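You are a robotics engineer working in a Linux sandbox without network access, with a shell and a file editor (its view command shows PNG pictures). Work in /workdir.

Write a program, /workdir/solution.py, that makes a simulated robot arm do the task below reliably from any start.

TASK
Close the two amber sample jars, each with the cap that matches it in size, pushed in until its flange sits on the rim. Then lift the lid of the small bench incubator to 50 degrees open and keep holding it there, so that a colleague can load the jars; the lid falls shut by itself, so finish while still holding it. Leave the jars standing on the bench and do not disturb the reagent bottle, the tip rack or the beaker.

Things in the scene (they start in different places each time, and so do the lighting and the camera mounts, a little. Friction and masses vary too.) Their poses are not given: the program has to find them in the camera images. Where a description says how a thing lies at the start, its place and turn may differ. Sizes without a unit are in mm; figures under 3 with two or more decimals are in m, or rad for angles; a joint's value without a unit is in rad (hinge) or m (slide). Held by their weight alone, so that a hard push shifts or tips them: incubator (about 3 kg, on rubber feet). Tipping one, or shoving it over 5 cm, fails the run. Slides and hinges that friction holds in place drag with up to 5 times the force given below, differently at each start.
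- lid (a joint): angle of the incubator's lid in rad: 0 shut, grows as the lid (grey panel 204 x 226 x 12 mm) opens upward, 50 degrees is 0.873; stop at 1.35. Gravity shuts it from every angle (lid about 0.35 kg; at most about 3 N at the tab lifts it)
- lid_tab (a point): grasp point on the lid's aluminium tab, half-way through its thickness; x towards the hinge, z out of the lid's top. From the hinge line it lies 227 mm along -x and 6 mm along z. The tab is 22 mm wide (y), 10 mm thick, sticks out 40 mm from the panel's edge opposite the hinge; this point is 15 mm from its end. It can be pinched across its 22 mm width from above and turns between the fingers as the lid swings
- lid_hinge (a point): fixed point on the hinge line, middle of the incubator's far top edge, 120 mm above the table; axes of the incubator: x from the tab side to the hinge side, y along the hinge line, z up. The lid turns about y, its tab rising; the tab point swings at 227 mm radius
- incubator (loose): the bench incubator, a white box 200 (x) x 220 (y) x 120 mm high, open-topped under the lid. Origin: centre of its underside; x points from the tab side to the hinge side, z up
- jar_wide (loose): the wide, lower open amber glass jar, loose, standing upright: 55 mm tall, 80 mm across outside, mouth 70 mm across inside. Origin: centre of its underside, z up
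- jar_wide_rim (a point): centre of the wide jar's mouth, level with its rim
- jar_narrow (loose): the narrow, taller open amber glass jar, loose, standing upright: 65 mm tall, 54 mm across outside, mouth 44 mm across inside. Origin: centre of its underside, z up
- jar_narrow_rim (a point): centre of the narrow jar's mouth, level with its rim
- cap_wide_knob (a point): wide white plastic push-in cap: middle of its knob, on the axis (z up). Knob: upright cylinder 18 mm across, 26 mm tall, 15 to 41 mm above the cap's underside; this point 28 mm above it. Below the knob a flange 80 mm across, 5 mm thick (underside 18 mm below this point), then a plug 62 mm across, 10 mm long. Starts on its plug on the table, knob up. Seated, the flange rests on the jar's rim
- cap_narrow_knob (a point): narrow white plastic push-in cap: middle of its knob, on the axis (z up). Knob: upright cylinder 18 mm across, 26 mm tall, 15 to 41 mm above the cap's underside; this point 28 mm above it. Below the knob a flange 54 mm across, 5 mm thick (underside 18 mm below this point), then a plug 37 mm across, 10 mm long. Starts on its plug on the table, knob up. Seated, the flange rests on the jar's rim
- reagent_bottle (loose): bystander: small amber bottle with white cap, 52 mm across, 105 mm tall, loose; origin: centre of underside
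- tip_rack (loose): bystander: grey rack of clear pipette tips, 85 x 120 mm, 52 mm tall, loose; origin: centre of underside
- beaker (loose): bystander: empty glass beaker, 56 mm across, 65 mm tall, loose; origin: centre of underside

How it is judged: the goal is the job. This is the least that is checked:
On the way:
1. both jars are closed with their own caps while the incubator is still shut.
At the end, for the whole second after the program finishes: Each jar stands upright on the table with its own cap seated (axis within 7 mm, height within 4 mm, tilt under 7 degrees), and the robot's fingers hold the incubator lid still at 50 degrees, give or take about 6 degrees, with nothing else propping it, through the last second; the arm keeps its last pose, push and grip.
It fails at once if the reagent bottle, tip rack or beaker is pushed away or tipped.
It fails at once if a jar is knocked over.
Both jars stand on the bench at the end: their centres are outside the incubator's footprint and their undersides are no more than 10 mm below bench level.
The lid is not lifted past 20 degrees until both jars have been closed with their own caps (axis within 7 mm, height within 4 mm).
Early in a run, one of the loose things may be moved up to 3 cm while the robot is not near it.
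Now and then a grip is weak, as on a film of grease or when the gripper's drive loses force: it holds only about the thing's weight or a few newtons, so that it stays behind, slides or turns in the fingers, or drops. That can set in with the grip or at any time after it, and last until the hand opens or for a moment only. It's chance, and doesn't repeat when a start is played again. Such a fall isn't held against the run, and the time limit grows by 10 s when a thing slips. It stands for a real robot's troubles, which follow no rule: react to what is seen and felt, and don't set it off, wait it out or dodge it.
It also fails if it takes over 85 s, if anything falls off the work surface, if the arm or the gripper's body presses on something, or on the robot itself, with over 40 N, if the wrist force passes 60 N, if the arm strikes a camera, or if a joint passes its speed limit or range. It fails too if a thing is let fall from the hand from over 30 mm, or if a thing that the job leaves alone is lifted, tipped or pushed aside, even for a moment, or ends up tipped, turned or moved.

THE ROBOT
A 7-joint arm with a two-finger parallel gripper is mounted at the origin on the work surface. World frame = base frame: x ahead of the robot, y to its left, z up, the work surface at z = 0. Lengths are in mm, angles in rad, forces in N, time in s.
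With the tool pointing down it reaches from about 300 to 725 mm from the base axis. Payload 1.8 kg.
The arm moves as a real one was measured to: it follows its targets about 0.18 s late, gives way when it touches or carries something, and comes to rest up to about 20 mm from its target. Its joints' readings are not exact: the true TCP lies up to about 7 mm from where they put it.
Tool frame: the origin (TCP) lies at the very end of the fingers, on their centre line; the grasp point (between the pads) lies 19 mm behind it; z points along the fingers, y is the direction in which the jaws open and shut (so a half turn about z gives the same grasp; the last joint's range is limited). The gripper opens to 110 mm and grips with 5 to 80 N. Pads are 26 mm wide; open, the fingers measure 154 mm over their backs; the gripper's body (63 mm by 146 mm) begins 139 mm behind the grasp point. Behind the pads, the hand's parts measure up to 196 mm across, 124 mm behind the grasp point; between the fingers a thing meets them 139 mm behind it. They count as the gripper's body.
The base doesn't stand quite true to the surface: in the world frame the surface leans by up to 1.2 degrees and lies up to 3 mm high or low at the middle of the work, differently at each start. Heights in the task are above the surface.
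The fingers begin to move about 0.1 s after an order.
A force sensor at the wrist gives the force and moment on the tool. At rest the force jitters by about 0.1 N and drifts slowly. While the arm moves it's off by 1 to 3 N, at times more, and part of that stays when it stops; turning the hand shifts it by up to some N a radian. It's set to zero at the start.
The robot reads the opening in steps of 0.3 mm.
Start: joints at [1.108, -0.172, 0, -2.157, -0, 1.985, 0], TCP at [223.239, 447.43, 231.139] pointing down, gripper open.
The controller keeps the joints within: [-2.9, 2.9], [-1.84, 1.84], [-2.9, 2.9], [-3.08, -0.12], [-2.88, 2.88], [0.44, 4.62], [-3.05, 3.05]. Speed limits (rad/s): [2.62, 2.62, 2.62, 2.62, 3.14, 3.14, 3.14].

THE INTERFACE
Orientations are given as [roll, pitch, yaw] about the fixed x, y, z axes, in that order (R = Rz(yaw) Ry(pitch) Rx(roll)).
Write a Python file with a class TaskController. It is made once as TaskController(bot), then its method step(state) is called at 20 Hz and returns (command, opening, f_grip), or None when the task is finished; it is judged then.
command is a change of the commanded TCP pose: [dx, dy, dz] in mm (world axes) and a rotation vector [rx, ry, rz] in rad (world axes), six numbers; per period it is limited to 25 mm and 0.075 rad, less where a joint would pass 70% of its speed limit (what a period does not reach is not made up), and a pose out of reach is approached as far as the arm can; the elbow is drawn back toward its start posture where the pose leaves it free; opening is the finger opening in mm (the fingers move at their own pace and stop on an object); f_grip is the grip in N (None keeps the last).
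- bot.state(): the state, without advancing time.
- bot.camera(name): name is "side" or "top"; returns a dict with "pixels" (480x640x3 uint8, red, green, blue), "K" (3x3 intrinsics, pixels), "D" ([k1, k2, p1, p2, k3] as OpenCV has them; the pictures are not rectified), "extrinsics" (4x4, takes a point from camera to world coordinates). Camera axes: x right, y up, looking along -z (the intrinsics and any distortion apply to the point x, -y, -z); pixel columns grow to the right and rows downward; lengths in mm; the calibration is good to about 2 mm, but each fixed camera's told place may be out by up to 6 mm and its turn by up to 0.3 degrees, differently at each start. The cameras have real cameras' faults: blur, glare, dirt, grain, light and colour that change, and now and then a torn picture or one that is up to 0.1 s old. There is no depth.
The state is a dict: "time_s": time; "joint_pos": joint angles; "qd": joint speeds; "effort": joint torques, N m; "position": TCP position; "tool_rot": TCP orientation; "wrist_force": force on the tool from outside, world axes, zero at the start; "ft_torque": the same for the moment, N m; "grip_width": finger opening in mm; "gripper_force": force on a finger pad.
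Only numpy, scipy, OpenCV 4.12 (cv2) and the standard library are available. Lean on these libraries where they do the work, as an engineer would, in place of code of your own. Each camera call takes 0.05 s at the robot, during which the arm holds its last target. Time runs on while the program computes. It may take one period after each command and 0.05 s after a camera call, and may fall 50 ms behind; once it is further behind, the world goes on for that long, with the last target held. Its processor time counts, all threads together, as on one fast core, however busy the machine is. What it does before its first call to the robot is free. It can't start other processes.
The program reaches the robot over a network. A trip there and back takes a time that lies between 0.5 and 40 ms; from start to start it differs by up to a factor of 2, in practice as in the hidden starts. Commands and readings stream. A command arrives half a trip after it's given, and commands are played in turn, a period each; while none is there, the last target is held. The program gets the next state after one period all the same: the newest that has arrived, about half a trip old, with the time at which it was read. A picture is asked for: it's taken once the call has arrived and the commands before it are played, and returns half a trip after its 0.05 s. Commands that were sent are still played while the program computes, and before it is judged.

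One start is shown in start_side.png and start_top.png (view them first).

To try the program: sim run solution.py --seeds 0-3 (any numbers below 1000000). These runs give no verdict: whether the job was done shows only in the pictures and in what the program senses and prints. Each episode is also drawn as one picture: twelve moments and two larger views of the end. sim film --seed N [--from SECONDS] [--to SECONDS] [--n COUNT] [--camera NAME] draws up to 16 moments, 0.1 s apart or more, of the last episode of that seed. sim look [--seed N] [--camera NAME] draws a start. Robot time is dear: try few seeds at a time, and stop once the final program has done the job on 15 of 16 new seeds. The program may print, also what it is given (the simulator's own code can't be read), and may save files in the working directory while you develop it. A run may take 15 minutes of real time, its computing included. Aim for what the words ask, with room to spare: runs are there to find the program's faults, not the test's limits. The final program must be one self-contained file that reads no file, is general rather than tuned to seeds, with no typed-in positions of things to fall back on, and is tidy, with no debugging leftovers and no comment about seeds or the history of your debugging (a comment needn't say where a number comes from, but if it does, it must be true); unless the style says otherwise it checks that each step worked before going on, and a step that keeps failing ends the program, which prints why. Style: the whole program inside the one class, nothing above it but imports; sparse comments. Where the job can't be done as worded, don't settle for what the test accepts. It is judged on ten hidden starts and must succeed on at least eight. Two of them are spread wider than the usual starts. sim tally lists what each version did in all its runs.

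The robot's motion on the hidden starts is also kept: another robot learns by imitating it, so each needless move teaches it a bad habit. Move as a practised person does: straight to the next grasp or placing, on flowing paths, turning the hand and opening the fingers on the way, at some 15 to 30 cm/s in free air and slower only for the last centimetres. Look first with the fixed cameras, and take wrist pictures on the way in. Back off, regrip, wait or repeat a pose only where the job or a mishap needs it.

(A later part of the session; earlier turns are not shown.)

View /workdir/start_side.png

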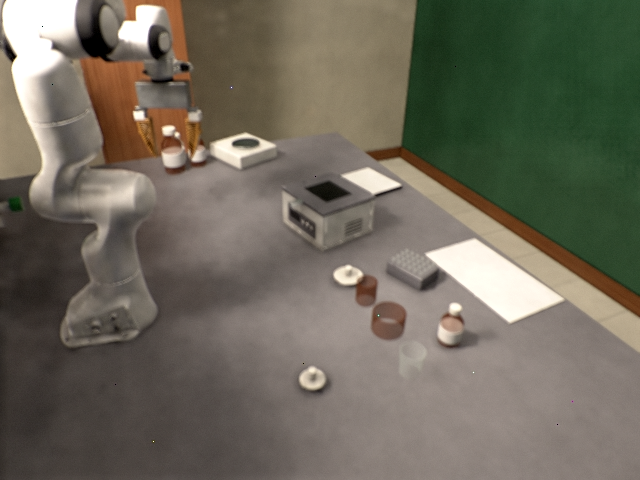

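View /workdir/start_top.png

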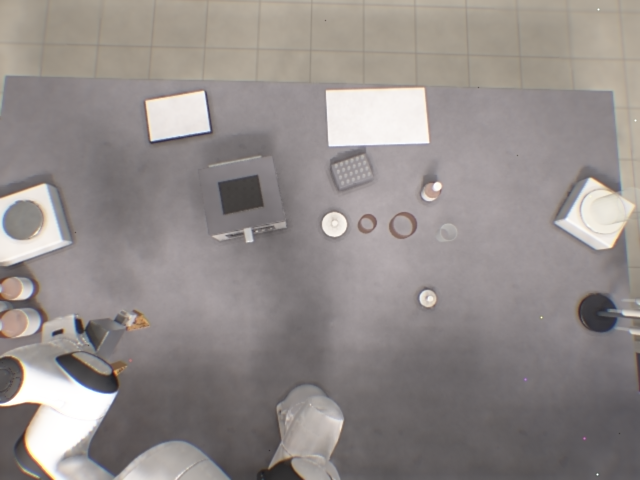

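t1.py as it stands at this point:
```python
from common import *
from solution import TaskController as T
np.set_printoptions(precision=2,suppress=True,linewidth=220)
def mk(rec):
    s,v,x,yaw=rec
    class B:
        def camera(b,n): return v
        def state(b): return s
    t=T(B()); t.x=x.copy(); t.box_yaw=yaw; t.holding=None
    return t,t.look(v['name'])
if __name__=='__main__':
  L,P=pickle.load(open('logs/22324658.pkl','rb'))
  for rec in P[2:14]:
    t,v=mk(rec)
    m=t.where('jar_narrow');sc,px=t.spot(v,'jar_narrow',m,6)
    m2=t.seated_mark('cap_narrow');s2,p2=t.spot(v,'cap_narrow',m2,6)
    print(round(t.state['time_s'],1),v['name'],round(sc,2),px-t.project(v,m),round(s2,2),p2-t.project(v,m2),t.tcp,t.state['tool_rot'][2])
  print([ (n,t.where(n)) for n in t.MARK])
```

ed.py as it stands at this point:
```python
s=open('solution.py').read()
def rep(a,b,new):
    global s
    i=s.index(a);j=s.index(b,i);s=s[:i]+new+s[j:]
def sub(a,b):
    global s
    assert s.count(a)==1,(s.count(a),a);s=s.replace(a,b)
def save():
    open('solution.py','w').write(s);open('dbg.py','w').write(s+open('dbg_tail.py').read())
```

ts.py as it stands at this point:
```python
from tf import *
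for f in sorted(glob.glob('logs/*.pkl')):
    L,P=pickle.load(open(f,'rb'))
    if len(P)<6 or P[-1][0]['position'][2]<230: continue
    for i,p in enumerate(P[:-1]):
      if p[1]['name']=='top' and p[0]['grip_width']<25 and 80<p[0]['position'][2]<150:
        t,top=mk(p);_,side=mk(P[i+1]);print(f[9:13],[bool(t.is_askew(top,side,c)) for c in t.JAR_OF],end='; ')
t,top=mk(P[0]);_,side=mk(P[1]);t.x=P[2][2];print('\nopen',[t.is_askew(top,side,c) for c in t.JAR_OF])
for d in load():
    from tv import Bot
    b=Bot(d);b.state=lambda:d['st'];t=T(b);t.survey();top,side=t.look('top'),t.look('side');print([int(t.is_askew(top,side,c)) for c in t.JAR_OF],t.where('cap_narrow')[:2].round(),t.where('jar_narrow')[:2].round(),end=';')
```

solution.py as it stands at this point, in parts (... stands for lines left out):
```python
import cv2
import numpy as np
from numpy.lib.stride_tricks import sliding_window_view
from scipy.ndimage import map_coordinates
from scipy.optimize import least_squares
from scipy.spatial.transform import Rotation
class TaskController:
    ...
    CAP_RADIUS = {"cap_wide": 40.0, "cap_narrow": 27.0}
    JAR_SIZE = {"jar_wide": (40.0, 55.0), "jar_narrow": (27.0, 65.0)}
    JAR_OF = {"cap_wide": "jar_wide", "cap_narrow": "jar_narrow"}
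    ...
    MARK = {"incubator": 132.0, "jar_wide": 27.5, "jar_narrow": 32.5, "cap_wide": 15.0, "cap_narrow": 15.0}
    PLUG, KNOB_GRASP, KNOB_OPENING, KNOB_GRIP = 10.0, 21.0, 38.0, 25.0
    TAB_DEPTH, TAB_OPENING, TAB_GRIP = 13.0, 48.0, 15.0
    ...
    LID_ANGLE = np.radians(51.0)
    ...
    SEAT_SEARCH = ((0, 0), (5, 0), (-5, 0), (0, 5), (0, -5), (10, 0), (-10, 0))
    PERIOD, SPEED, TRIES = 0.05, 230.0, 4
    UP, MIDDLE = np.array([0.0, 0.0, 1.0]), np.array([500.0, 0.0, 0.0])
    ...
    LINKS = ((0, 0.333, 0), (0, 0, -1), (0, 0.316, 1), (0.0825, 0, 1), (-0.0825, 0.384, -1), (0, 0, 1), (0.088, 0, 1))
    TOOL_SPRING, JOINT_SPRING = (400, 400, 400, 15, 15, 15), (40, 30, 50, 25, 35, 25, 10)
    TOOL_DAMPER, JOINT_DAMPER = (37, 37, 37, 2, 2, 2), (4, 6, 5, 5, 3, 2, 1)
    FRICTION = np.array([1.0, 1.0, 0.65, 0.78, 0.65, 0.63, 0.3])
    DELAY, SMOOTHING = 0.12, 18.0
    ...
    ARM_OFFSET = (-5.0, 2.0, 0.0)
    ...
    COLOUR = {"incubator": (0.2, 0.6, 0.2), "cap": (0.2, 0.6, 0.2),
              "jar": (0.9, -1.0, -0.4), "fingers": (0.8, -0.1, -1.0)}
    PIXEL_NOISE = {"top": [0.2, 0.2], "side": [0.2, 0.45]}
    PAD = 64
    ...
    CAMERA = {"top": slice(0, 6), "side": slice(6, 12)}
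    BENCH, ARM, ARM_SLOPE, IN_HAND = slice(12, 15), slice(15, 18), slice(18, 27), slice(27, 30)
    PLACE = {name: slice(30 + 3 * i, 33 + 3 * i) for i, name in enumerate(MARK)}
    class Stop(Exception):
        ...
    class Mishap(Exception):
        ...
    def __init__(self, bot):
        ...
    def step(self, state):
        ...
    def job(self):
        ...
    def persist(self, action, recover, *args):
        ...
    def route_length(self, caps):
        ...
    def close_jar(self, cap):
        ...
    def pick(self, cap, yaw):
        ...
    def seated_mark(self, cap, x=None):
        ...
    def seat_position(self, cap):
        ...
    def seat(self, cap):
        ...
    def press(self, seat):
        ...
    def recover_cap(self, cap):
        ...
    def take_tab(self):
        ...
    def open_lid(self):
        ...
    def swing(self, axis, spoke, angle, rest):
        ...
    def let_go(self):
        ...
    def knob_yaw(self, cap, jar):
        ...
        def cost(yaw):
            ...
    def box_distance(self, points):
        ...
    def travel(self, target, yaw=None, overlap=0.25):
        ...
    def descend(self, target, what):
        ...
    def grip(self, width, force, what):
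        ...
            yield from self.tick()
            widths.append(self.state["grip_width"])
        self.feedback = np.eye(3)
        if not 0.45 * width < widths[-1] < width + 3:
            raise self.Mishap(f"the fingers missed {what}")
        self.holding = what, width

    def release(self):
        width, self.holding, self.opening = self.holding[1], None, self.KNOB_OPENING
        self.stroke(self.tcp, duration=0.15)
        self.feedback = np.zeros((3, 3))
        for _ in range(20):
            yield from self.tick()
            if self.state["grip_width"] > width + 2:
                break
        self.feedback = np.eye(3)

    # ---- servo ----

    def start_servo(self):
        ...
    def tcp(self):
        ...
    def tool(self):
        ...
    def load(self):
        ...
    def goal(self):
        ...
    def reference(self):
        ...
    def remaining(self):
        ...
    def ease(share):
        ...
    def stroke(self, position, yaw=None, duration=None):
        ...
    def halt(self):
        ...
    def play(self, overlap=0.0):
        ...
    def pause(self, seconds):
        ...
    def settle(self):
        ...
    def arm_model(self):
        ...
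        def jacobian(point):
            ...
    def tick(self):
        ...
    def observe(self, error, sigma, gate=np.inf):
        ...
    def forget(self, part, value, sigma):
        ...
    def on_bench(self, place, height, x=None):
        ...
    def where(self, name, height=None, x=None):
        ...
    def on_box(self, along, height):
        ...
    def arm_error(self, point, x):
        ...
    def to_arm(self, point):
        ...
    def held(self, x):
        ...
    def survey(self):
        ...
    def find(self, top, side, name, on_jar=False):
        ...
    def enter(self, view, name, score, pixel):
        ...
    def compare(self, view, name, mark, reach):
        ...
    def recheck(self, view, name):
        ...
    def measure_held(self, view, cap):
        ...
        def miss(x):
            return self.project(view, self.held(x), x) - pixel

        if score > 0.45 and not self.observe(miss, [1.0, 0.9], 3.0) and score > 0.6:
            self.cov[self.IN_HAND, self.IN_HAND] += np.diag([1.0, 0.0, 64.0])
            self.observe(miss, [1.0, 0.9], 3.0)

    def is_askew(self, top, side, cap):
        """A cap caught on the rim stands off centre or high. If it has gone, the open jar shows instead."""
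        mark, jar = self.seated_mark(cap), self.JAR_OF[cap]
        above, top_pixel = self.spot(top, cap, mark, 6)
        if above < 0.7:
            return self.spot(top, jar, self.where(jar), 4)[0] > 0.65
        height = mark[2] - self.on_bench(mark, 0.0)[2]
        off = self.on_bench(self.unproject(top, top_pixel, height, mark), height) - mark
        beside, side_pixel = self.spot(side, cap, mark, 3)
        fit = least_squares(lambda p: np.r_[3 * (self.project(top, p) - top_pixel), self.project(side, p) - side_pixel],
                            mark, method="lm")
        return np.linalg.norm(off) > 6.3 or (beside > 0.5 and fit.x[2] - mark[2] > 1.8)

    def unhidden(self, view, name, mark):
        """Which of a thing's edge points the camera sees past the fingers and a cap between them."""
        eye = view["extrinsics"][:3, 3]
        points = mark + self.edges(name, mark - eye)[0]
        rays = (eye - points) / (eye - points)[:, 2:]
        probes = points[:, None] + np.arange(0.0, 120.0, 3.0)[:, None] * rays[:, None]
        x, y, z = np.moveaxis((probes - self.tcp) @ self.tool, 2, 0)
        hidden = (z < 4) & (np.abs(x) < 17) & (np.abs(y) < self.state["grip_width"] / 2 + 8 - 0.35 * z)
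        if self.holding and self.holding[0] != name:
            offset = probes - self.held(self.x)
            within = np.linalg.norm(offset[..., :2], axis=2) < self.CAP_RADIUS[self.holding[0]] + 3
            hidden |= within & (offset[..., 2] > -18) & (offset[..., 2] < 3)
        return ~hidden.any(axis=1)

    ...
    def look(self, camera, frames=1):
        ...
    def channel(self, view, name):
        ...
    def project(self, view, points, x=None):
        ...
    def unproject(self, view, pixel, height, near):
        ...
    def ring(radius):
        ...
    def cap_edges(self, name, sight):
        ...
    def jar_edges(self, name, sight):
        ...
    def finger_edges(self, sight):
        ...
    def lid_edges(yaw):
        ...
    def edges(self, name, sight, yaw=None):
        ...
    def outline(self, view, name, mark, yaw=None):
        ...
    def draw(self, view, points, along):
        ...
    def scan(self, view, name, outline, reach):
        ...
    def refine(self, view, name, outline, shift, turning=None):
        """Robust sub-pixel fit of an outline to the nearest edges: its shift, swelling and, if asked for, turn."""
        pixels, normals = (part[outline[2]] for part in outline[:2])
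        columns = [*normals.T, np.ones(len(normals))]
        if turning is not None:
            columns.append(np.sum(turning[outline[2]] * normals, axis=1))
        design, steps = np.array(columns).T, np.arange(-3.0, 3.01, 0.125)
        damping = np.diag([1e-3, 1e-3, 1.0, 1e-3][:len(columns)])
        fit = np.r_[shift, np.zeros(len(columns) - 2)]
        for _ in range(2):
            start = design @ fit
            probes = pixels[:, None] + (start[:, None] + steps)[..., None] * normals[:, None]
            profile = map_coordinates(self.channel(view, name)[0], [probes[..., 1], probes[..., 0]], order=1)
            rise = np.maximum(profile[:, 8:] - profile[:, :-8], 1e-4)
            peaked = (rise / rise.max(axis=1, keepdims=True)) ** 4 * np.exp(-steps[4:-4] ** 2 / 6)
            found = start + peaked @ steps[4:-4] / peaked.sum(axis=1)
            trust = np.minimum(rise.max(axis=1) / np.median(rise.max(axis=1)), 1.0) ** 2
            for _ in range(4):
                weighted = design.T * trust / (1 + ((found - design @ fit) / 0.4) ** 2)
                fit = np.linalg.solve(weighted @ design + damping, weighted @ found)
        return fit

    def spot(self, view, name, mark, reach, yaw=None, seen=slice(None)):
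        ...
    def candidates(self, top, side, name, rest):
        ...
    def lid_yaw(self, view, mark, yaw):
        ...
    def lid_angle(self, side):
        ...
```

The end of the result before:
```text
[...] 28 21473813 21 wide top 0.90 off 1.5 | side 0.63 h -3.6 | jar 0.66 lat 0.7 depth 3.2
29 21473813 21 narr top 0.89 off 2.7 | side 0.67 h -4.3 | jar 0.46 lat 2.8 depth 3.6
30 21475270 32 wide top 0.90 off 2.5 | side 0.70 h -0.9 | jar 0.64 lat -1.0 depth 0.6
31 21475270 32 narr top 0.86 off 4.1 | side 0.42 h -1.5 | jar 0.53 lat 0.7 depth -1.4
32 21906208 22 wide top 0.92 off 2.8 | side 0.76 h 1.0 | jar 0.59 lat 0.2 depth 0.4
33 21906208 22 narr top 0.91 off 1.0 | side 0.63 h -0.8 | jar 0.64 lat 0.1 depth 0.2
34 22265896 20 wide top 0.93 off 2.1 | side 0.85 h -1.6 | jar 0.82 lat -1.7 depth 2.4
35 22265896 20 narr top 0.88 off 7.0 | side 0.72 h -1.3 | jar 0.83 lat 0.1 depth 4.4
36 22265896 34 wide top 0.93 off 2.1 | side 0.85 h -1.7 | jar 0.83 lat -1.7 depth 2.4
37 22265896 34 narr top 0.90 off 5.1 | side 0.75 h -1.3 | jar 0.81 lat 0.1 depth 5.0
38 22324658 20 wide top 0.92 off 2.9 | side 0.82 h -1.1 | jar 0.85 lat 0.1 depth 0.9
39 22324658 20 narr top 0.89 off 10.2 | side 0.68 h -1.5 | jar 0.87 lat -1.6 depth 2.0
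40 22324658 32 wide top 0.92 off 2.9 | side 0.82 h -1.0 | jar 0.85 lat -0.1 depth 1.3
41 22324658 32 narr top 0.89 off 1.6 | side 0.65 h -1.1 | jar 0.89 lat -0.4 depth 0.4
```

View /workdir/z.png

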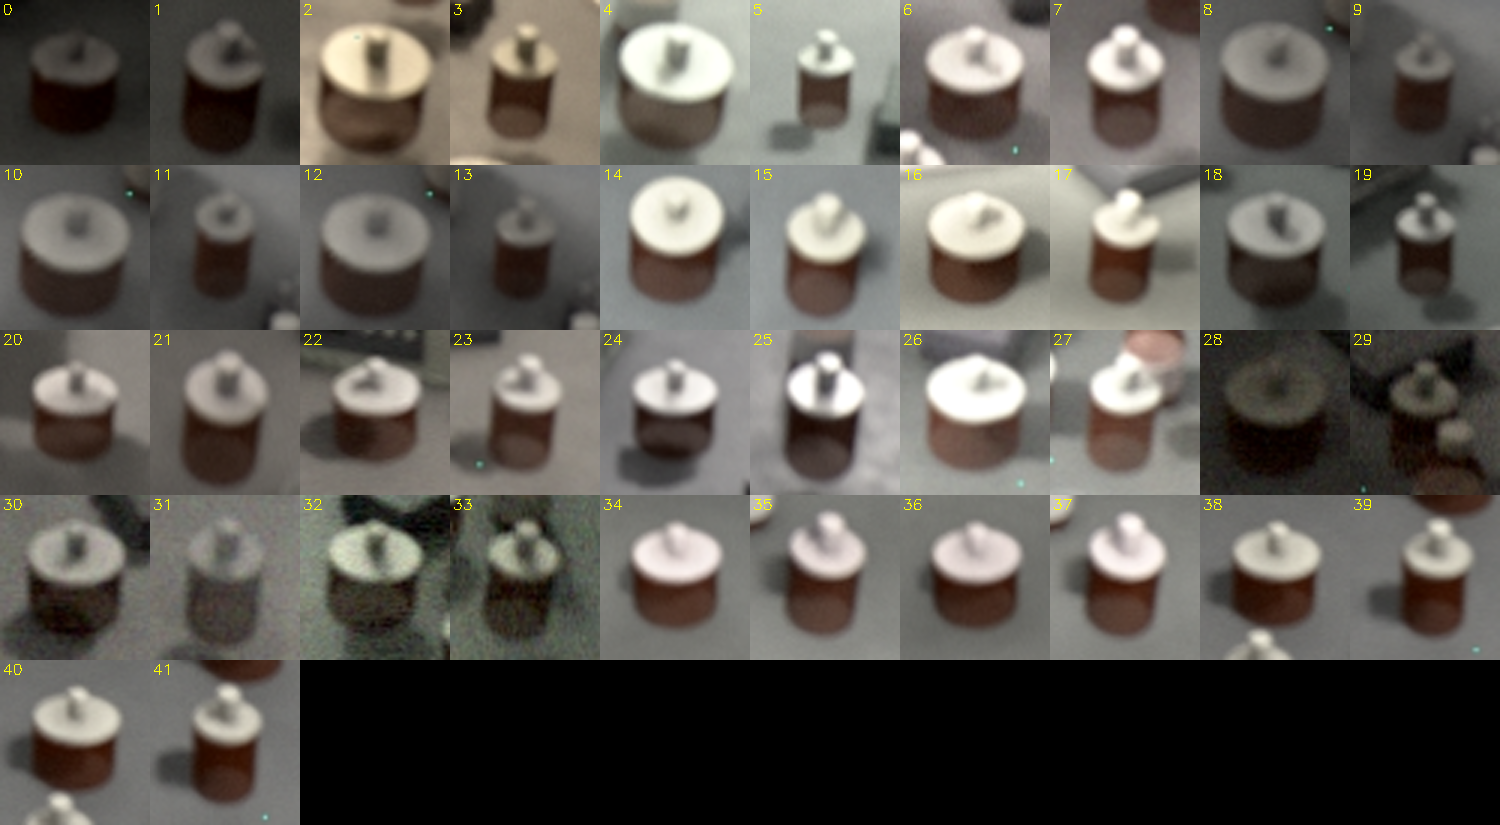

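```bash
cd /workdir && cat > t3.py <<'E'
from t1 import *
L,P=pickle.load(open('logs/22265896.pkl','rb'))
X=[r for r in P if 8<r[0]['time_s']<8.3][0][2]
tiles=[]
for rec in P[2:]:
    if not(5.9<rec[0]['time_s']<8.3 or 26<rec[0]['time_s']<27):continue
    t,v=mk((rec[0],rec[1],X,rec[3])); t.holding=('cap_narrow',18)
    m=t.where('jar_narrow');seen=t.unhidden(v,'jar_narrow',m)
    for s in (slice(None),seen):
      sc,px=t.spot(v,'jar_narrow',m,3,seen=s); at=t.unproject(v,px,32.5,m)
      print(round(t.state['time_s'],2),v['name'],round(sc,2),seen.mean(),px-t.project(v,m),at,t.x[t.PLACE['jar_narrow']])
    u,w=t.project(v,m)-t.PAD
    tiles.append(cv2.resize(cv2.getRectSubPix(v['pixels'],(60,60),(float(u),float(w))),None,fx=5,fy=5,interpolation=cv2.INTER_CUBIC))
cv2.imwrite('z.png',np.hstack(tiles)[...,::-1])
E
python3 t3.py
```

View /workdir/z.png

```text
5.98 side 0.87 1.0 [ 0.3 -2.9] [ 628.84 -338.44] [ 622.67 -346.37    0.  ]
5.98 side 0.87 1.0 [ 0.3 -2.9] [ 628.84 -338.44] [ 622.67 -346.37    0.  ]
6.04 top 0.15 0.7575757575757576 [ 0.85 -1.75] [ 628.41 -349.23] [ 622.67 -346.37    0.  ]
6.04 top 0.21 0.7575757575757576 [-0.51 -3.16] [ 632.88 -344.98] [ 622.67 -346.37    0.  ]
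6.09 top 0.17 0.7575757575757576 [ 0.52 -2.21] [ 629.87 -348.2 ] [ 622.67 -346.37    0.  ]
6.09 top 0.23 0.7575757575757576 [-0.21 -2.7 ] [ 631.4 -345.9] [ 622.67 -346.37    0.  ]
8.14 side 0.41 0.6296296296296297 [ 0.28 -3.33] [ 629.6  -337.19] [ 622.67 -346.37    0.  ]
8.14 side 0.85 0.6296296296296297 [ 0.27 -3.37] [ 629.67 -337.05] [ 622.67 -346.37    0.  ]
26.87 side 0.49 0.6666666666666666 [ 0.76 -3.05] [ 630.08 -338.44] [ 622.67 -346.37    0.  ]
26.87 side 0.86 0.6666666666666666 [ 0.78 -3.09] [ 630.2  -338.36] [ 622.67 -346.37    0.  ]
```

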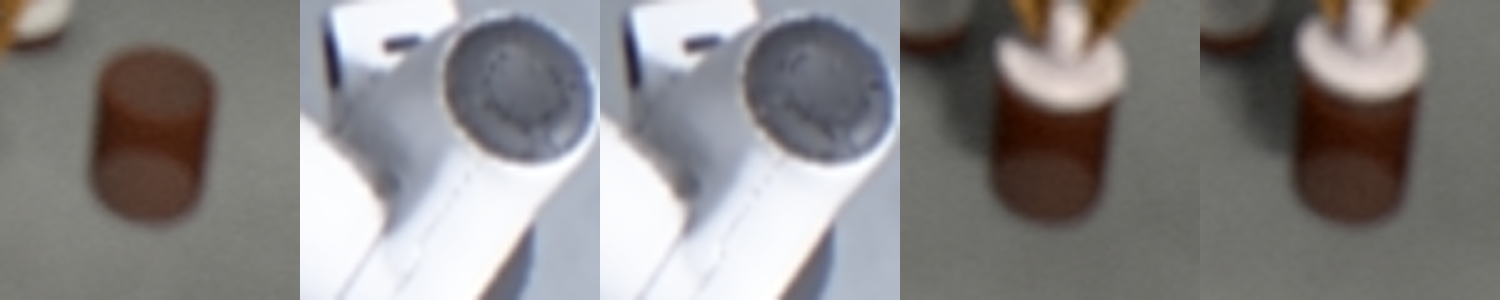

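```bash
cd /workdir && cat > t4.py <<'E'
from t1 import *
L,P=pickle.load(open('logs/22265896.pkl','rb'))
r=[r for r in P if 5.9<r[0]['time_s']<6.0][0]; X=[r for r in P if 6<r[0]['time_s']<6.06][0][2]
t,e=mk((P[1][0],P[1][1],X,r[3]));t,v=mk((r[0],r[1],X,r[3]));t.holding=('cap_narrow',18)
n='jar_narrow';m=t.where(n);seen=t.unhidden(v,n,m);print(m,seen.astype(int))
print(t.spot(e,n,m,0,seen=seen)[1]-t.project(e,m),t.spot(e,n,m,0)[1]-t.project(e,m))
for s in (seen,slice(None)):
  sc,px=t.spot(v,n,m,17,seen=s);print(sc,px-t.project(v,m),t.unproject(v,px,32.5,m))
E
python3 t4.py
```

```text
[ 611.65 -323.38   36.06] [1 1 1 1 1 1 1 1 1 1 1 1 1 1 1 1 1 1 1 1 1 1 1 1 1 1 1 1 1 1 1 1 1 1 1 1 1 1 1 1 1 1 1 1 1 1 1 1 1 1 1 1 1 1]
[ 0.06 -0.27] [ 0.06 -0.27]
0.881836473941803 [9.39 4.44] [ 623.07 -345.57]
0.881836473941803 [9.39 4.44] [ 623.07 -345.57]
```

```bash
cd /workdir && cat >> t4.py <<'E'
o=t.outline(v,n,m);sc,sh=t.scan(v,n,o,17);print(sc,sh,t.refine(v,n,o,sh))
m2=t.on_bench([623.07,-345.57],32.5)
o2=t.outline(v,n,m2);sc,sh2=t.scan(v,n,o2,4);print(sc,sh2,t.refine(v,n,o2,sh2),t.project(v,m2),t.project(v,m),t.x[t.CAMERA['side']])
X2=[r for r in P if 8<r[0]['time_s']<8.3][0][2]
print(t.project(v,t.where(n,x=X2),X2),X2[t.CAMERA['side']],X2[t.BENCH],X[t.BENCH],X2[t.PLACE[n]])
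for r in P[2:7]: print(r[0]['time_s'],r[1]['name'],r[2][t.PLACE[n]])
for r in P[:2]: print(r[1]['extrinsics'][:3,3])
for r in P[2:8]: print(r[1]['name'],r[1]['extrinsics'][:3,3])
E
python3 t4.py
```

```text
[ 611.65 -323.38   36.06] [1 1 1 1 1 1 1 1 1 1 1 1 1 1 1 1 1 1 1 1 1 1 1 1 1 1 1 1 1 1 1 1 1 1 1 1 1 1 1 1 1 1 1 1 1 1 1 1 1 1 1 1 1 1]
[ 0.06 -0.27] [ 0.06 -0.27]
0.881836473941803 [9.39 4.44] [ 623.07 -345.57]
0.881836473941803 [9.39 4.44] [ 623.07 -345.57]
0.881836473941803 [10.  2.] [9.39 4.44 0.94]
0.8656342625617981 [ 0. -3.] [ 0.38 -2.6   1.24] [484.13 392.09] [474.75 387.65] [-0.16 -0.97 -2.11  0.   -0.   -0.  ]
[484.21 392.41] [-0.18 -0.9  -2.1   0.   -0.   -0.  ] [ 1.09  0.   -0.01] [ 1.1   0.   -0.01] [ 622.67 -346.37    0.  ]
4.3833 side [ 613.88 -324.83    0.  ]
5.9833 side [ 613.88 -324.83    0.  ]
6.0417 top [ 611.78 -323.58    0.  ]
6.0917 top [ 622.67 -346.37    0.  ]
8.1417 side [ 622.67 -346.37    0.  ]
[ 364.83   -0.48 1245.83]
[ 103.3  -985.8   784.71]
side [ 103.3  -985.8   784.71]
side [ 103.3  -985.8   784.71]
top [ 364.83   -0.48 1245.83]
top [ 364.83   -0.48 1245.83]
side [ 103.3  -985.8   784.71]
side [ 103.3  -985.8   784.71]
```

```bash
cd /workdir && cat > t5.py <<'E'
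from t1 import *
import glob,os,re,sys,inspect,textwrap,solution
src=textwrap.dedent(inspect.getsource(T.refine))
def variant(s):
    d=dict(vars(solution));exec(s,d);return d['refine']
V={'old':variant(src),
 'grad':variant(src.replace('for _ in range(4):','for scale in (2.0, 1.0, 0.6, 0.4, 0.4):').replace('/ 0.4)','/ scale)')),
 'grad2':variant(src.replace('for _ in range(2):','for scale in (1.5, 0.4):').replace('/ 0.4)','/ scale)'))}
res={k:[] for k in V};seenf=set()
rng=np.random.default_rng(0)
for f in sorted(glob.glob('logs/*.pkl')):
  L,P=pickle.load(open(f,'rb'))
  if len(P)<3 or len(P[0])!=4 or len(P[0][2])!=45: continue
  for rec in P[:2]:
    t,v=mk((rec[0],rec[1],P[2][2],P[2][3]))
    for n in ('jar_wide','jar_narrow','cap_wide','cap_narrow'):
      m=t.where(n);offs=rng.uniform(-20,20,(10,3))*[1,1,0]
      for k,fn in V.items():
        T.refine=fn
        px=np.array([t.spot(v,n,m+o,14)[1] for o in offs])-t.project(v,m)
        res[k].append((v['name'],n[:3],px.std(0).max(),np.abs(px-np.median(px,0)).max(),*np.median(px,0),f))
for k,r in res.items():
  for c in('top','side'):
    for n in('jar','cap'):
      a=np.array([x[2:6] for x in r if x[0]==c and x[1]==n])
      print(k,c,n,len(a),'std mean %.2f'%a[:,0].mean(),'max dev',np.sort(a[:,1])[-5:],'med',a[:,2:].mean(0),a[:,2:].std(0))
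E
python3 t5.py; cat >> t4.py <<'E'
img=t.channel(v,n)[0][365:415,460:510];cv2.imwrite('z.png',cv2.resize(cv2.normalize(img,None,0,255,cv2.NORM_MINMAX).astype('uint8'),None,fx=12,fy=12,interpolation=cv2.INTER_NEAREST))
E
python3 t4.py >/dev/null
```

View /workdir/z.png

```text
old top jar 54 std mean 0.36 max dev [1.43 1.45 1.58 1.65 1.65] med [ 0.02 -0.02] [0.09 0.1 ]
old top cap 54 std mean 0.17 max dev [0.9  0.92 0.93 1.04 1.15] med [-0.02  0.  ] [0.06 0.08]
old side jar 54 std mean 0.54 max dev [2.5  2.51 2.57 2.81 2.94] med [-0.02 -0.11] [0.15 0.29]
old side cap 54 std mean 0.36 max dev [1.93 2.19 2.23 2.49 2.51] med [ 0.01 -0.07] [0.1 0.3]
grad top jar 54 std mean 0.38 max dev [1.58 1.65 1.66 1.66 1.95] med [ 0.02 -0.02] [0.09 0.09]
grad top cap 54 std mean 0.16 max dev [1.01 1.01 1.04 1.17 1.22] med [-0.02  0.  ] [0.06 0.08]
grad side jar 54 std mean 0.42 max dev [2.46 2.53 2.74 2.76 2.87] med [-0.02 -0.09] [0.15 0.31]
grad side cap 54 std mean 0.36 max dev [2.12 2.22 2.32 2.5  2.53] med [-0.   -0.06] [0.1  0.29]
grad2 top jar 54 std mean 0.33 max dev [1.3  1.32 1.48 1.5  1.51] med [ 0.02 -0.02] [0.09 0.09]
grad2 top cap 54 std mean 0.14 max dev [0.73 0.78 0.8  0.85 0.93] med [-0.02  0.  ] [0.06 0.08]
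grad2 side jar 54 std mean 0.41 max dev [2.16 2.16 2.18 2.27 2.49] med [-0.03 -0.09] [0.15 0.29]
grad2 side cap 54 std mean 0.34 max dev [1.72 2.18 2.26 2.43 2.43] med [ 0.01 -0.07] [0.1  0.29]
```

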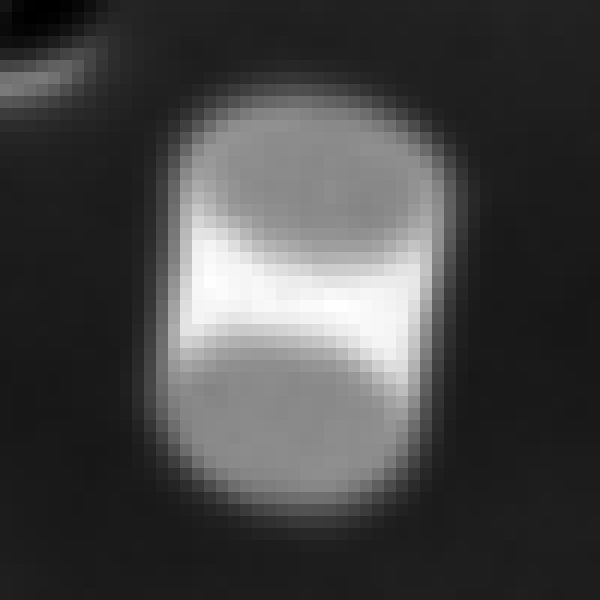

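```bash
cd /workdir && python3 - <<'E'
from ed import *
sub('''            probes = pixels[:, None] + (start[:, None] + steps)[..., None] * normals[:, None]
''','''            outward = (start - normals @ fit[:2])[:, None] + steps
            probes = (pixels + fit[:2])[:, None] + outward[..., None] * normals[:, None]
''')
save()
E
python3 t5.py; python3 t4.py | head -5; python3 t2.py
```

```text
old top jar 54 std mean 0.02 max dev [0.05 0.05 0.07 0.07 0.07] med [ 0.03 -0.03] [0.05 0.05]
old top cap 54 std mean 0.01 max dev [0.01 0.01 0.01 0.01 0.02] med [-0.02  0.01] [0.05 0.06]
old side jar 54 std mean 0.02 max dev [0.1  0.11 0.12 0.14 0.14] med [-0.01 -0.13] [0.1 0.3]
old side cap 54 std mean 0.02 max dev [0.08 0.09 0.09 0.11 0.22] med [0.01 0.07] [0.06 0.19]
grad top jar 54 std mean 0.01 max dev [0.05 0.05 0.06 0.06 0.06] med [ 0.03 -0.04] [0.05 0.05]
grad top cap 54 std mean 0.01 max dev [0.01 0.01 0.01 0.01 0.02] med [-0.02  0.01] [0.05 0.06]
grad side jar 54 std mean 0.02 max dev [0.06 0.06 0.09 0.1  0.16] med [-0.01 -0.12] [0.1 0.3]
grad side cap 54 std mean 0.02 max dev [0.06 0.06 0.08 0.11 0.21] med [0.02 0.07] [0.06 0.19]
grad2 top jar 54 std mean 0.01 max dev [0.05 0.05 0.06 0.07 0.07] med [ 0.03 -0.04] [0.05 0.05]
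grad2 top cap 54 std mean 0.01 max dev [0.01 0.01 0.01 0.01 0.02] med [-0.02  0.01] [0.05 0.06]
grad2 side jar 54 std mean 0.02 max dev [0.11 0.11 0.12 0.13 0.16] med [-0.01 -0.12] [0.1  0.29]
grad2 side cap 54 std mean 0.02 max dev [0.07 0.08 0.11 0.13 0.19] med [0.01 0.06] [0.06 0.2 ]
[ 611.65 -323.38   36.06] [1 1 1 1 1 1 1 1 1 1 1 1 1 1 1 1 1 1 1 1 1 1 1 1 1 1 1 1 1 1 1 1 1 1 1 1 1 1 1 1 1 1 1 1 1 1 1 1 1 1 1 1 1 1]
[ 0.06 -0.27] [ 0.06 -0.27]
0.881836473941803 [9.81 1.84] [ 628.92 -338.61]
0.881836473941803 [9.81 1.84] [ 628.92 -338.61]
0.881836473941803 [10.  2.] [9.81 1.84 0.95]
0 20806860 20 wide top 0.83 off 2.5 | side 0.79 h -1.4 | jar 0.84 lat 0.1 depth 2.3
1 20806860 20 narr top 0.83 off 3.4 | side 0.67 h -2.1 | jar 0.84 lat -0.1 depth -0.6
2 20806822 19 wide top 0.91 off 1.2 | side 0.83 h -1.5 | jar 0.77 lat -0.2 depth 0.7
3 20806822 19 narr top 0.88 off 3.1 | side 0.53 h -1.0 | jar 0.83 lat -0.3 depth 0.9
4 20806903 22 wide top 0.93 off 0.3 | side 0.85 h -1.1 | jar 0.68 lat 0.6 depth 4.8
5 20806903 22 narr top 0.90 off 2.2 | side 0.62 h -0.1 | jar 0.81 lat -2.3 depth 2.5
6 20806927 23 wide top 0.93 off 0.8 | side 0.84 h -2.1 | jar 0.75 lat 0.7 depth 1.8
7 20806927 23 narr top 0.90 off 1.9 | side 0.77 h -1.4 | jar 0.78 lat 1.0 depth 3.7
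8 21031043 26 wide top 0.90 off 0.8 | side 0.81 h -1.6 | jar 0.75 lat 1.0 depth 2.5
9 21031043 26 narr top 0.88 off 1.9 | side 0.62 h -2.8 | jar 0.84 lat 1.1 depth 4.1
10 21200499 20 wide top 0.90 off 5.2 | side 0.81 h -2.2 | jar 0.70 lat -0.7 depth 5.4
11 21200499 20 narr top 0.88 off 4.8 | side 0.55 h 5.1 | jar 0.87 lat -0.6 depth -4.0
12 21200499 30 wide top 0.90 off 5.1 | side 0.81 h -2.3 | jar 0.71 lat -0.9 depth 5.5
13 21200499 30 narr top 0.88 off 0.4 | side 0.56 h -4.2 | jar 0.85 lat -0.6 depth 0.5
14 21311479 21 wide top 0.92 off 8.6 | side 0.60 h 4.6 | jar 0.85 lat -2.1 depth -6.7
15 21311479 21 narr top 0.85 off 4.5 | side 0.78 h -2.1 | jar 0.77 lat -0.4 depth 5.2
16 21412011 19 wide top 0.83 off 1.4 | side 0.74 h -2.1 | jar 0.70 lat -1.3 depth 4.2
17 21412011 19 narr top 0.82 off 2.2 | side 0.61 h -1.7 | jar 0.84 lat -0.3 depth 0.6
18 21411994 19 wide top 0.87 off 1.5 | side 0.83 h -1.4 | jar 0.80 lat -1.0 depth 0.5
19 21411994 19 narr top 0.85 off 2.5 | side 0.72 h -0.1 | jar 0.83 lat -1.8 depth 0.6
20 21411676 20 wide top 0.82 off 1.1 | side 0.82 h -1.7 | jar 0.82 lat -0.3 depth -0.8
21 21411676 20 narr top 0.83 off 1.7 | side 0.81 h -1.9 | jar 0.84 lat -0.6 depth 0.4
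22 21412144 20 wide top 0.90 off 3.2 | side 0.85 h -0.8 | jar 0.80 lat -0.9 depth 1.1
23 21412144 20 narr top 0.84 off 3.4 | side 0.64 h -0.8 | jar 0.82 lat -1.7 depth 0.1
24 21479445 20 wide top 0.91 off 0.2 | side 0.78 h -1.3 | jar 0.81 lat 0.0 depth 2.3
25 21479445 20 narr top 0.89 off 2.6 | side 0.74 h -2.3 | jar 0.83 lat 1.2 depth -1.0
26 21474070 21 wide top 0.83 off 2.4 | side 0.87 h -0.8 | jar 0.75 lat -0.6 depth 1.2
27 21474070 21 narr top 0.80 off 2.6 | side 0.66 h -1.9 | jar 0.78 lat -0.1 depth -0.1
28 21473813 21 wide top 0.90 off 1.5 | side 0.63 h -3.8 | jar 0.66 lat 0.6 depth 3.1
29 21473813 21 narr top 0.89 off 2.6 | side 0.67 h -4.0 | jar 0.46 lat 2.6 depth 2.7
30 21475270 32 wide top 0.90 off 2.5 | side 0.71 h -0.8 | jar 0.63 lat -1.1 depth 0.6
31 21475270 32 narr top 0.86 off 4.1 | side 0.42 h -1.5 | jar 0.53 lat 0.7 depth -1.6
32 21906208 22 wide top 0.92 off 2.8 | side 0.76 h 1.1 | jar 0.59 lat 0.1 depth 0.3
33 21906208 22 narr top 0.91 off 1.1 | side 0.63 h -0.8 | jar 0.64 lat 0.1 depth 0.1
34 22265896 20 wide top 0.93 off 2.1 | side 0.85 h -1.6 | jar 0.82 lat -1.7 depth 2.5
35 22265896 20 narr top 0.88 off 6.9 | side 0.72 h -1.3 | jar 0.83 lat 0.3 depth 4.6
36 22265896 34 wide top 0.93 off 2.1 | side 0.85 h -1.8 | jar 0.83 lat -1.7 depth 2.4
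37 22265896 34 narr top 0.90 off 5.0 | side 0.75 h -1.3 | jar 0.80 lat 0.2 depth 5.3
38 22324658 20 wide top 0.92 off 2.9 | side 0.82 h -0.9 | jar 0.85 lat 0.1 depth 0.9
39 22324658 20 narr top 0.89 off 10.3 | side 0.69 h -1.0 | jar 0.87 lat -1.8 depth 2.6
40 22324658 32 wide top 0.92 off 2.9 | side 0.82 h -0.7 | jar 0.85 lat -0.1 depth 1.3
41 22324658 32 narr top 0.89 off 1.6 | side 0.65 h -1.0 | jar 0.89 lat -0.5 depth 0.5
```

```bash
cd /workdir && python3 - <<'E'
from ed import *
sub('''        """A cap caught on the rim stands off centre or high. If it has gone, the open jar shows instead."""''','''        """A cap caught on the rim stands high and off centre. If it has gone, the open jar shows instead."""''')
rep('''        off = self.on_bench(self.unproject(top, top_pixel, height, mark), height) - mark''','''    def unhidden''','''        place = self.on_bench(self.unproject(top, top_pixel, height, mark), height)
        beside, side_pixel = self.spot(side, cap, place, 3)
        if beside < 0.5:
            return np.linalg.norm(place - mark) > 6.5
        fit = least_squares(lambda p: np.r_[3 * (self.project(top, p) - top_pixel), self.project(side, p) - side_pixel],
                            place, method="lm")
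        return fit.x[2] - place[2] > 2.4

''')
rep('''    def release(self):''','''        for _ in range(20):''','''    def release(self):
        """Stop pressing first: a fingertip loaded on the flange would drag the jar as it opens."""
        width, self.holding = self.holding[1], None
        self.stroke(self.tcp + self.UP, duration=0.1)
        self.feedback = np.zeros((3, 3))
        yield from self.pause(0.2)
        self.opening = self.KNOB_OPENING
''')
save()
E
grep -n -A14 "def release" solution.py; grep -n -A18 "def is_askew" solution.py; sim film --seed 1010 --from 3 --to 18 --n 16 --camera side
```

```text
333:    def release(self):
334-        """Stop pressing first: a fingertip loaded on the flange would drag the jar as it opens."""
335-        width, self.holding = self.holding[1], None
336-        self.stroke(self.tcp + self.UP, duration=0.1)
337-        self.feedback = np.zeros((3, 3))
338-        yield from self.pause(0.2)
339-        self.opening = self.KNOB_OPENING
340-        for _ in range(20):
341-            yield from self.tick()
342-            if self.state["grip_width"] > width + 2:
343-                break
344-        self.feedback = np.eye(3)
345-
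346-    # ---- servo ----
347-
593:    def is_askew(self, top, side, cap):
594-        """A cap caught on the rim stands high and off centre. If it has gone, the open jar shows instead."""
595-        mark, jar = self.seated_mark(cap), self.JAR_OF[cap]
596-        above, top_pixel = self.spot(top, cap, mark, 6)
597-        if above < 0.7:
598-            return self.spot(top, jar, self.where(jar), 4)[0] > 0.65
599-        height = mark[2] - self.on_bench(mark, 0.0)[2]
600-        place = self.on_bench(self.unproject(top, top_pixel, height, mark), height)
601-        beside, side_pixel = self.spot(side, cap, place, 3)
602-        if beside < 0.5:
603-            return np.linalg.norm(place - mark) > 6.5
604-        fit = least_squares(lambda p: np.r_[3 * (self.project(top, p) - top_pixel), self.project(side, p) - side_pixel],
605-                            place, method="lm")
606-        return fit.x[2] - place[2] > 2.4
607-
608-    def unhidden(self, view, name, mark):
609-        """Which of a thing's edge points the camera sees past the fingers and a cap between them."""
610-        eye = view["extrinsics"][:3, 3]
611-        points = mark + self.edges(name, mark - eye)[0]
picture: /workdir/pics/part_6_1010.png
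```

View /workdir/pics/part_6_1010.png

```bash
cd /workdir && sim run dbg.py --seeds 1008,1010,1012 | grep -v " ob \[" 
```

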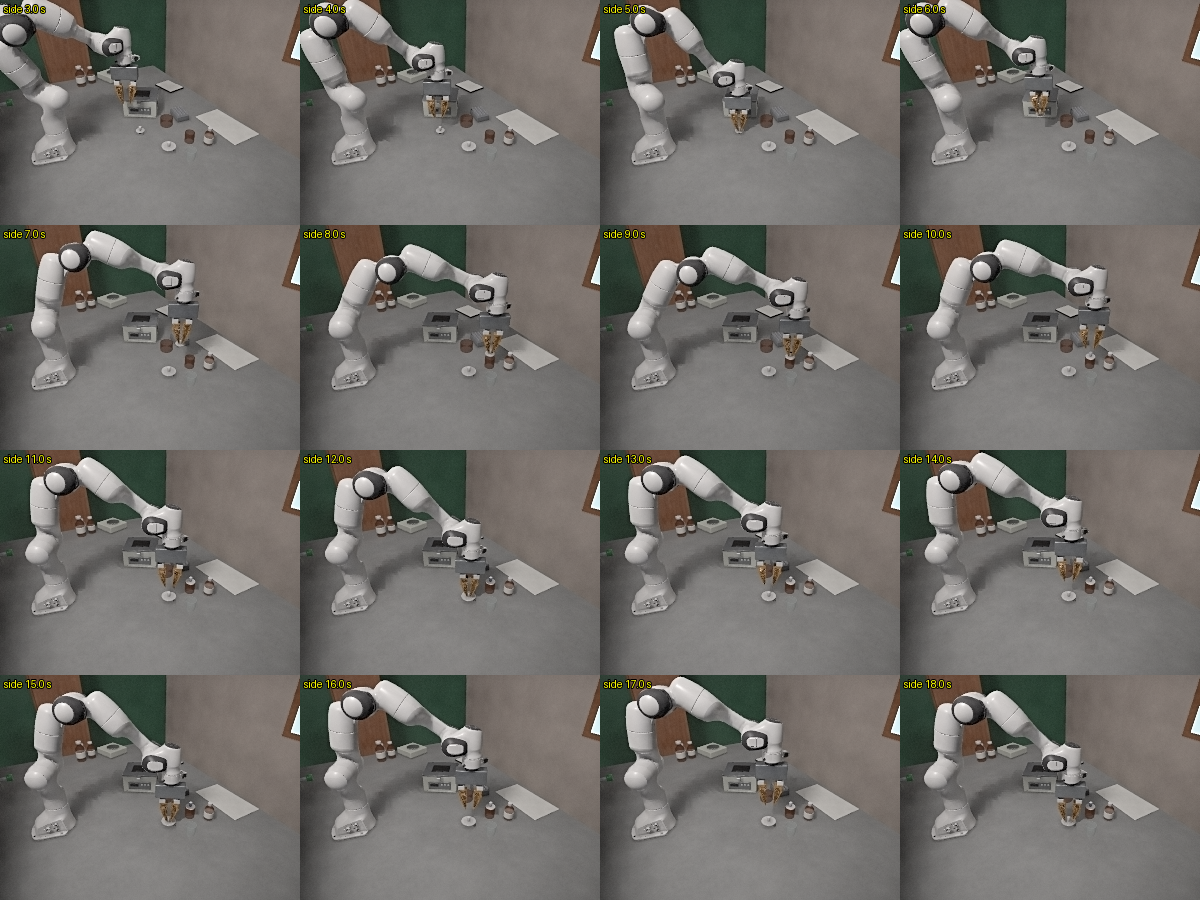

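```text
seed 1008: ran (24.27 s, 0.63 s of it while the program computed)
  peaks (forces smoothed over 0.04 s; joint_speed as a share of its limit): {'wrist_N': 6.92, 'joint_speed': 0.3}
  printed:
    id 22671424
    4.79 cmp cap_narrow side 0.79 0.77 [-1.79 -8.69]
    6.60 cmp cap_narrow side 0.85 0.82 [ 0.13 -0.06]
    6.65 cmp incubator top 0.84 0.83 [0.   0.01]
    6.65 cmp jar_wide top 0.9 0.89 [0. 0.]
    6.65 cmp jar_narrow top 0.9 0.59 [-0.12 -0.1 ]
    6.65 cmp cap_wide top 0.93 0.34 [-0.01 -0.09]
    6.65 cmp jar_narrow side 0.89 0.81 [-0.15  0.13]
    8.91 cmp cap_narrow side 0.85 0.55 [1.2  1.26]
    8.91 cmp jar_narrow side 0.9 0.87 [-0.02 -0.16]
    10.01 pressed [ 1.47 -1.12 -0.89] [-0.83 -0.11  4.57] 15.12
    11.56 cmp cap_wide side 0.89 0.87 [-0.02 -0.06]
    13.06 cmp cap_wide side 0.9 0.86 [ 0.08 -0.06]
    13.11 cmp incubator top 0.84 0.83 [0.01 0.  ]
    13.11 cmp jar_wide top 0.9 0.89 [-0.  0.]
    16.02 cmp cap_wide side 0.9 0.67 [0.7  0.84]
    16.02 cmp jar_wide side 0.9 0.88 [-0.01  0.03]
    16.82 pressed [ 0.74 -0.05  1.51] [-0.51  0.81  3.16] 15.12
    17.22 cmp incubator top 0.84 0.83 [0.03 0.01]
    20.88 askew cap_wide False 0.92 [-0.37 -0.69] 0.81 [ 0.84 -0.07] [661.84 -39.13  61.72]
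    20.88 askew cap_narrow False 0.9 [ 0.08 -0.85] 0.68 [1.35 0.51] [ 544.81 -194.84   68.34]
    Both jars are closed and the lid is held open, seen at 48 degrees.
seed 1010: ran (22.18 s, 0.83 s of it while the program computed)
  peaks (forces smoothed over 0.04 s; joint_speed as a share of its limit): {'wrist_N': 6.84, 'joint_speed': 0.38}
  printed:
    id 22671309
    3.60 cmp cap_narrow side 0.67 0.67 [0.02 0.03]
    5.15 cmp cap_narrow side 0.81 0.77 [-0.19  0.07]
    5.20 cmp incubator top 0.81 0.82 [0.05 0.01]
    5.20 cmp jar_wide top 0.89 0.88 [0.04 0.04]
    5.20 cmp jar_narrow top 0.89 0.89 [-0. -0.]
    5.20 cmp cap_wide top 0.92 0.91 [ 6.25 -0.61]
    8.21 cmp cap_narrow side 0.8 0.7 [-0.42  1.07]
    8.21 cmp jar_narrow side 0.89 0.88 [ 0.06 -0.04]
    9.01 pressed [0.66 0.31 0.24] [-0.67  0.31  3.53] 15.12
    10.51 cmp cap_wide side 0.8 0.81 [-0.01  0.03]
    12.07 cmp cap_wide side 0.82 0.8 [-0.43  0.19]
    12.12 cmp incubator top 0.81 0.83 [0.02 0.02]
    12.12 cmp jar_wide top 0.89 0.87 [-0.   -0.05]
    14.67 cmp cap_wide side 0.82 0.87 [-0.69  0.79]
    14.67 cmp jar_wide side 0.89 0.88 [ 0.03 -0.06]
    15.77 pressed [ 1.75 -0.16  0.44] [-1.56  0.48  5.08] 15.12
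    16.18 cmp incubator top 0.81 0.59 [-0.06 -0.01]
    18.77 askew cap_wide False 0.92 [-0.5  -0.74] 0.83 [ 0.21 -0.09] [622.57 -45.29  61.51]
    18.77 askew cap_narrow False 0.88 [-0.77 -0.62] 0.68 [ 0.23 -0.07] [ 654.78 -251.32   71.23]
    Both jars are closed and the lid is held open, seen at 50 degrees.
seed 1012: ran (23.11 s, 0.78 s of it while the program computed)
  peaks (forces smoothed over 0.04 s; joint_speed as a share of its limit): {'wrist_N': 7.65, 'joint_speed': 0.39}
  printed:
    id 22671330
    4.53 cmp cap_narrow side 0.79 0.76 [0.   0.02]
    6.12 cmp cap_narrow side 0.89 0.82 [0.25 0.06]
    6.18 cmp incubator top 0.84 0.83 [0.01 0.01]
    6.18 cmp jar_wide top 0.89 0.87 [-0.04 -0.09]
    6.18 cmp jar_narrow top 0.9 0.59 [-14.12   2.42]
    6.18 cmp cap_wide top 0.93 0.44 [16.31  7.34]
    6.18 cmp jar_narrow side 0.88 0.88 [9.8  2.12]
    8.39 cmp cap_narrow side 0.88 0.81 [0.35 1.06]
    8.39 cmp jar_narrow side 0.88 0.88 [-0.04 -0.  ]
    9.29 pressed [0.73 0.02 0.76] [-0.58  0.74  2.56] 15.12
    11.29 cmp cap_wide side 0.89 0.87 [ 0.   -0.02]
    12.85 cmp cap_wide side 0.9 0.87 [ 0.17 -0.05]
    12.90 cmp incubator top 0.84 0.84 [ 0.05 -0.01]
    12.90 cmp jar_wide top 0.89 0.57 [ 0.23 -0.3 ]
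    12.90 cmp jar_wide side 0.0 0.0 [0. 0.]
    15.00 cmp cap_wide side 0.9 0.87 [-0.08  0.42]
    15.00 cmp jar_wide side 0.9 0.89 [-0.01 -0.06]
    16.10 pressed [ 1.37  0.27 -1.1 ] [-1.06  0.64  4.57] 15.12
    16.50 cmp incubator top 0.84 0.82 [0.01 0.  ]
    19.66 askew cap_wide False 0.93 [-0.2  -0.77] 0.86 [0.76 0.17] [545.2   -8.59  61.26]
    19.66 askew cap_narrow False 0.88 [-0.28 -0.76] 0.75 [ 0.93 -0.05] [ 627.32 -338.83   74.2 ]
    Both jars are closed and the lid is held open, seen at 48 degrees.
seed 1008 drawn, picture: /workdir/pics/film_72_1008.png
seed 1010 drawn, picture: /workdir/pics/film_72_1010.png
seed 1012 drawn, picture: /workdir/pics/film_72_1012.png
3 run
```

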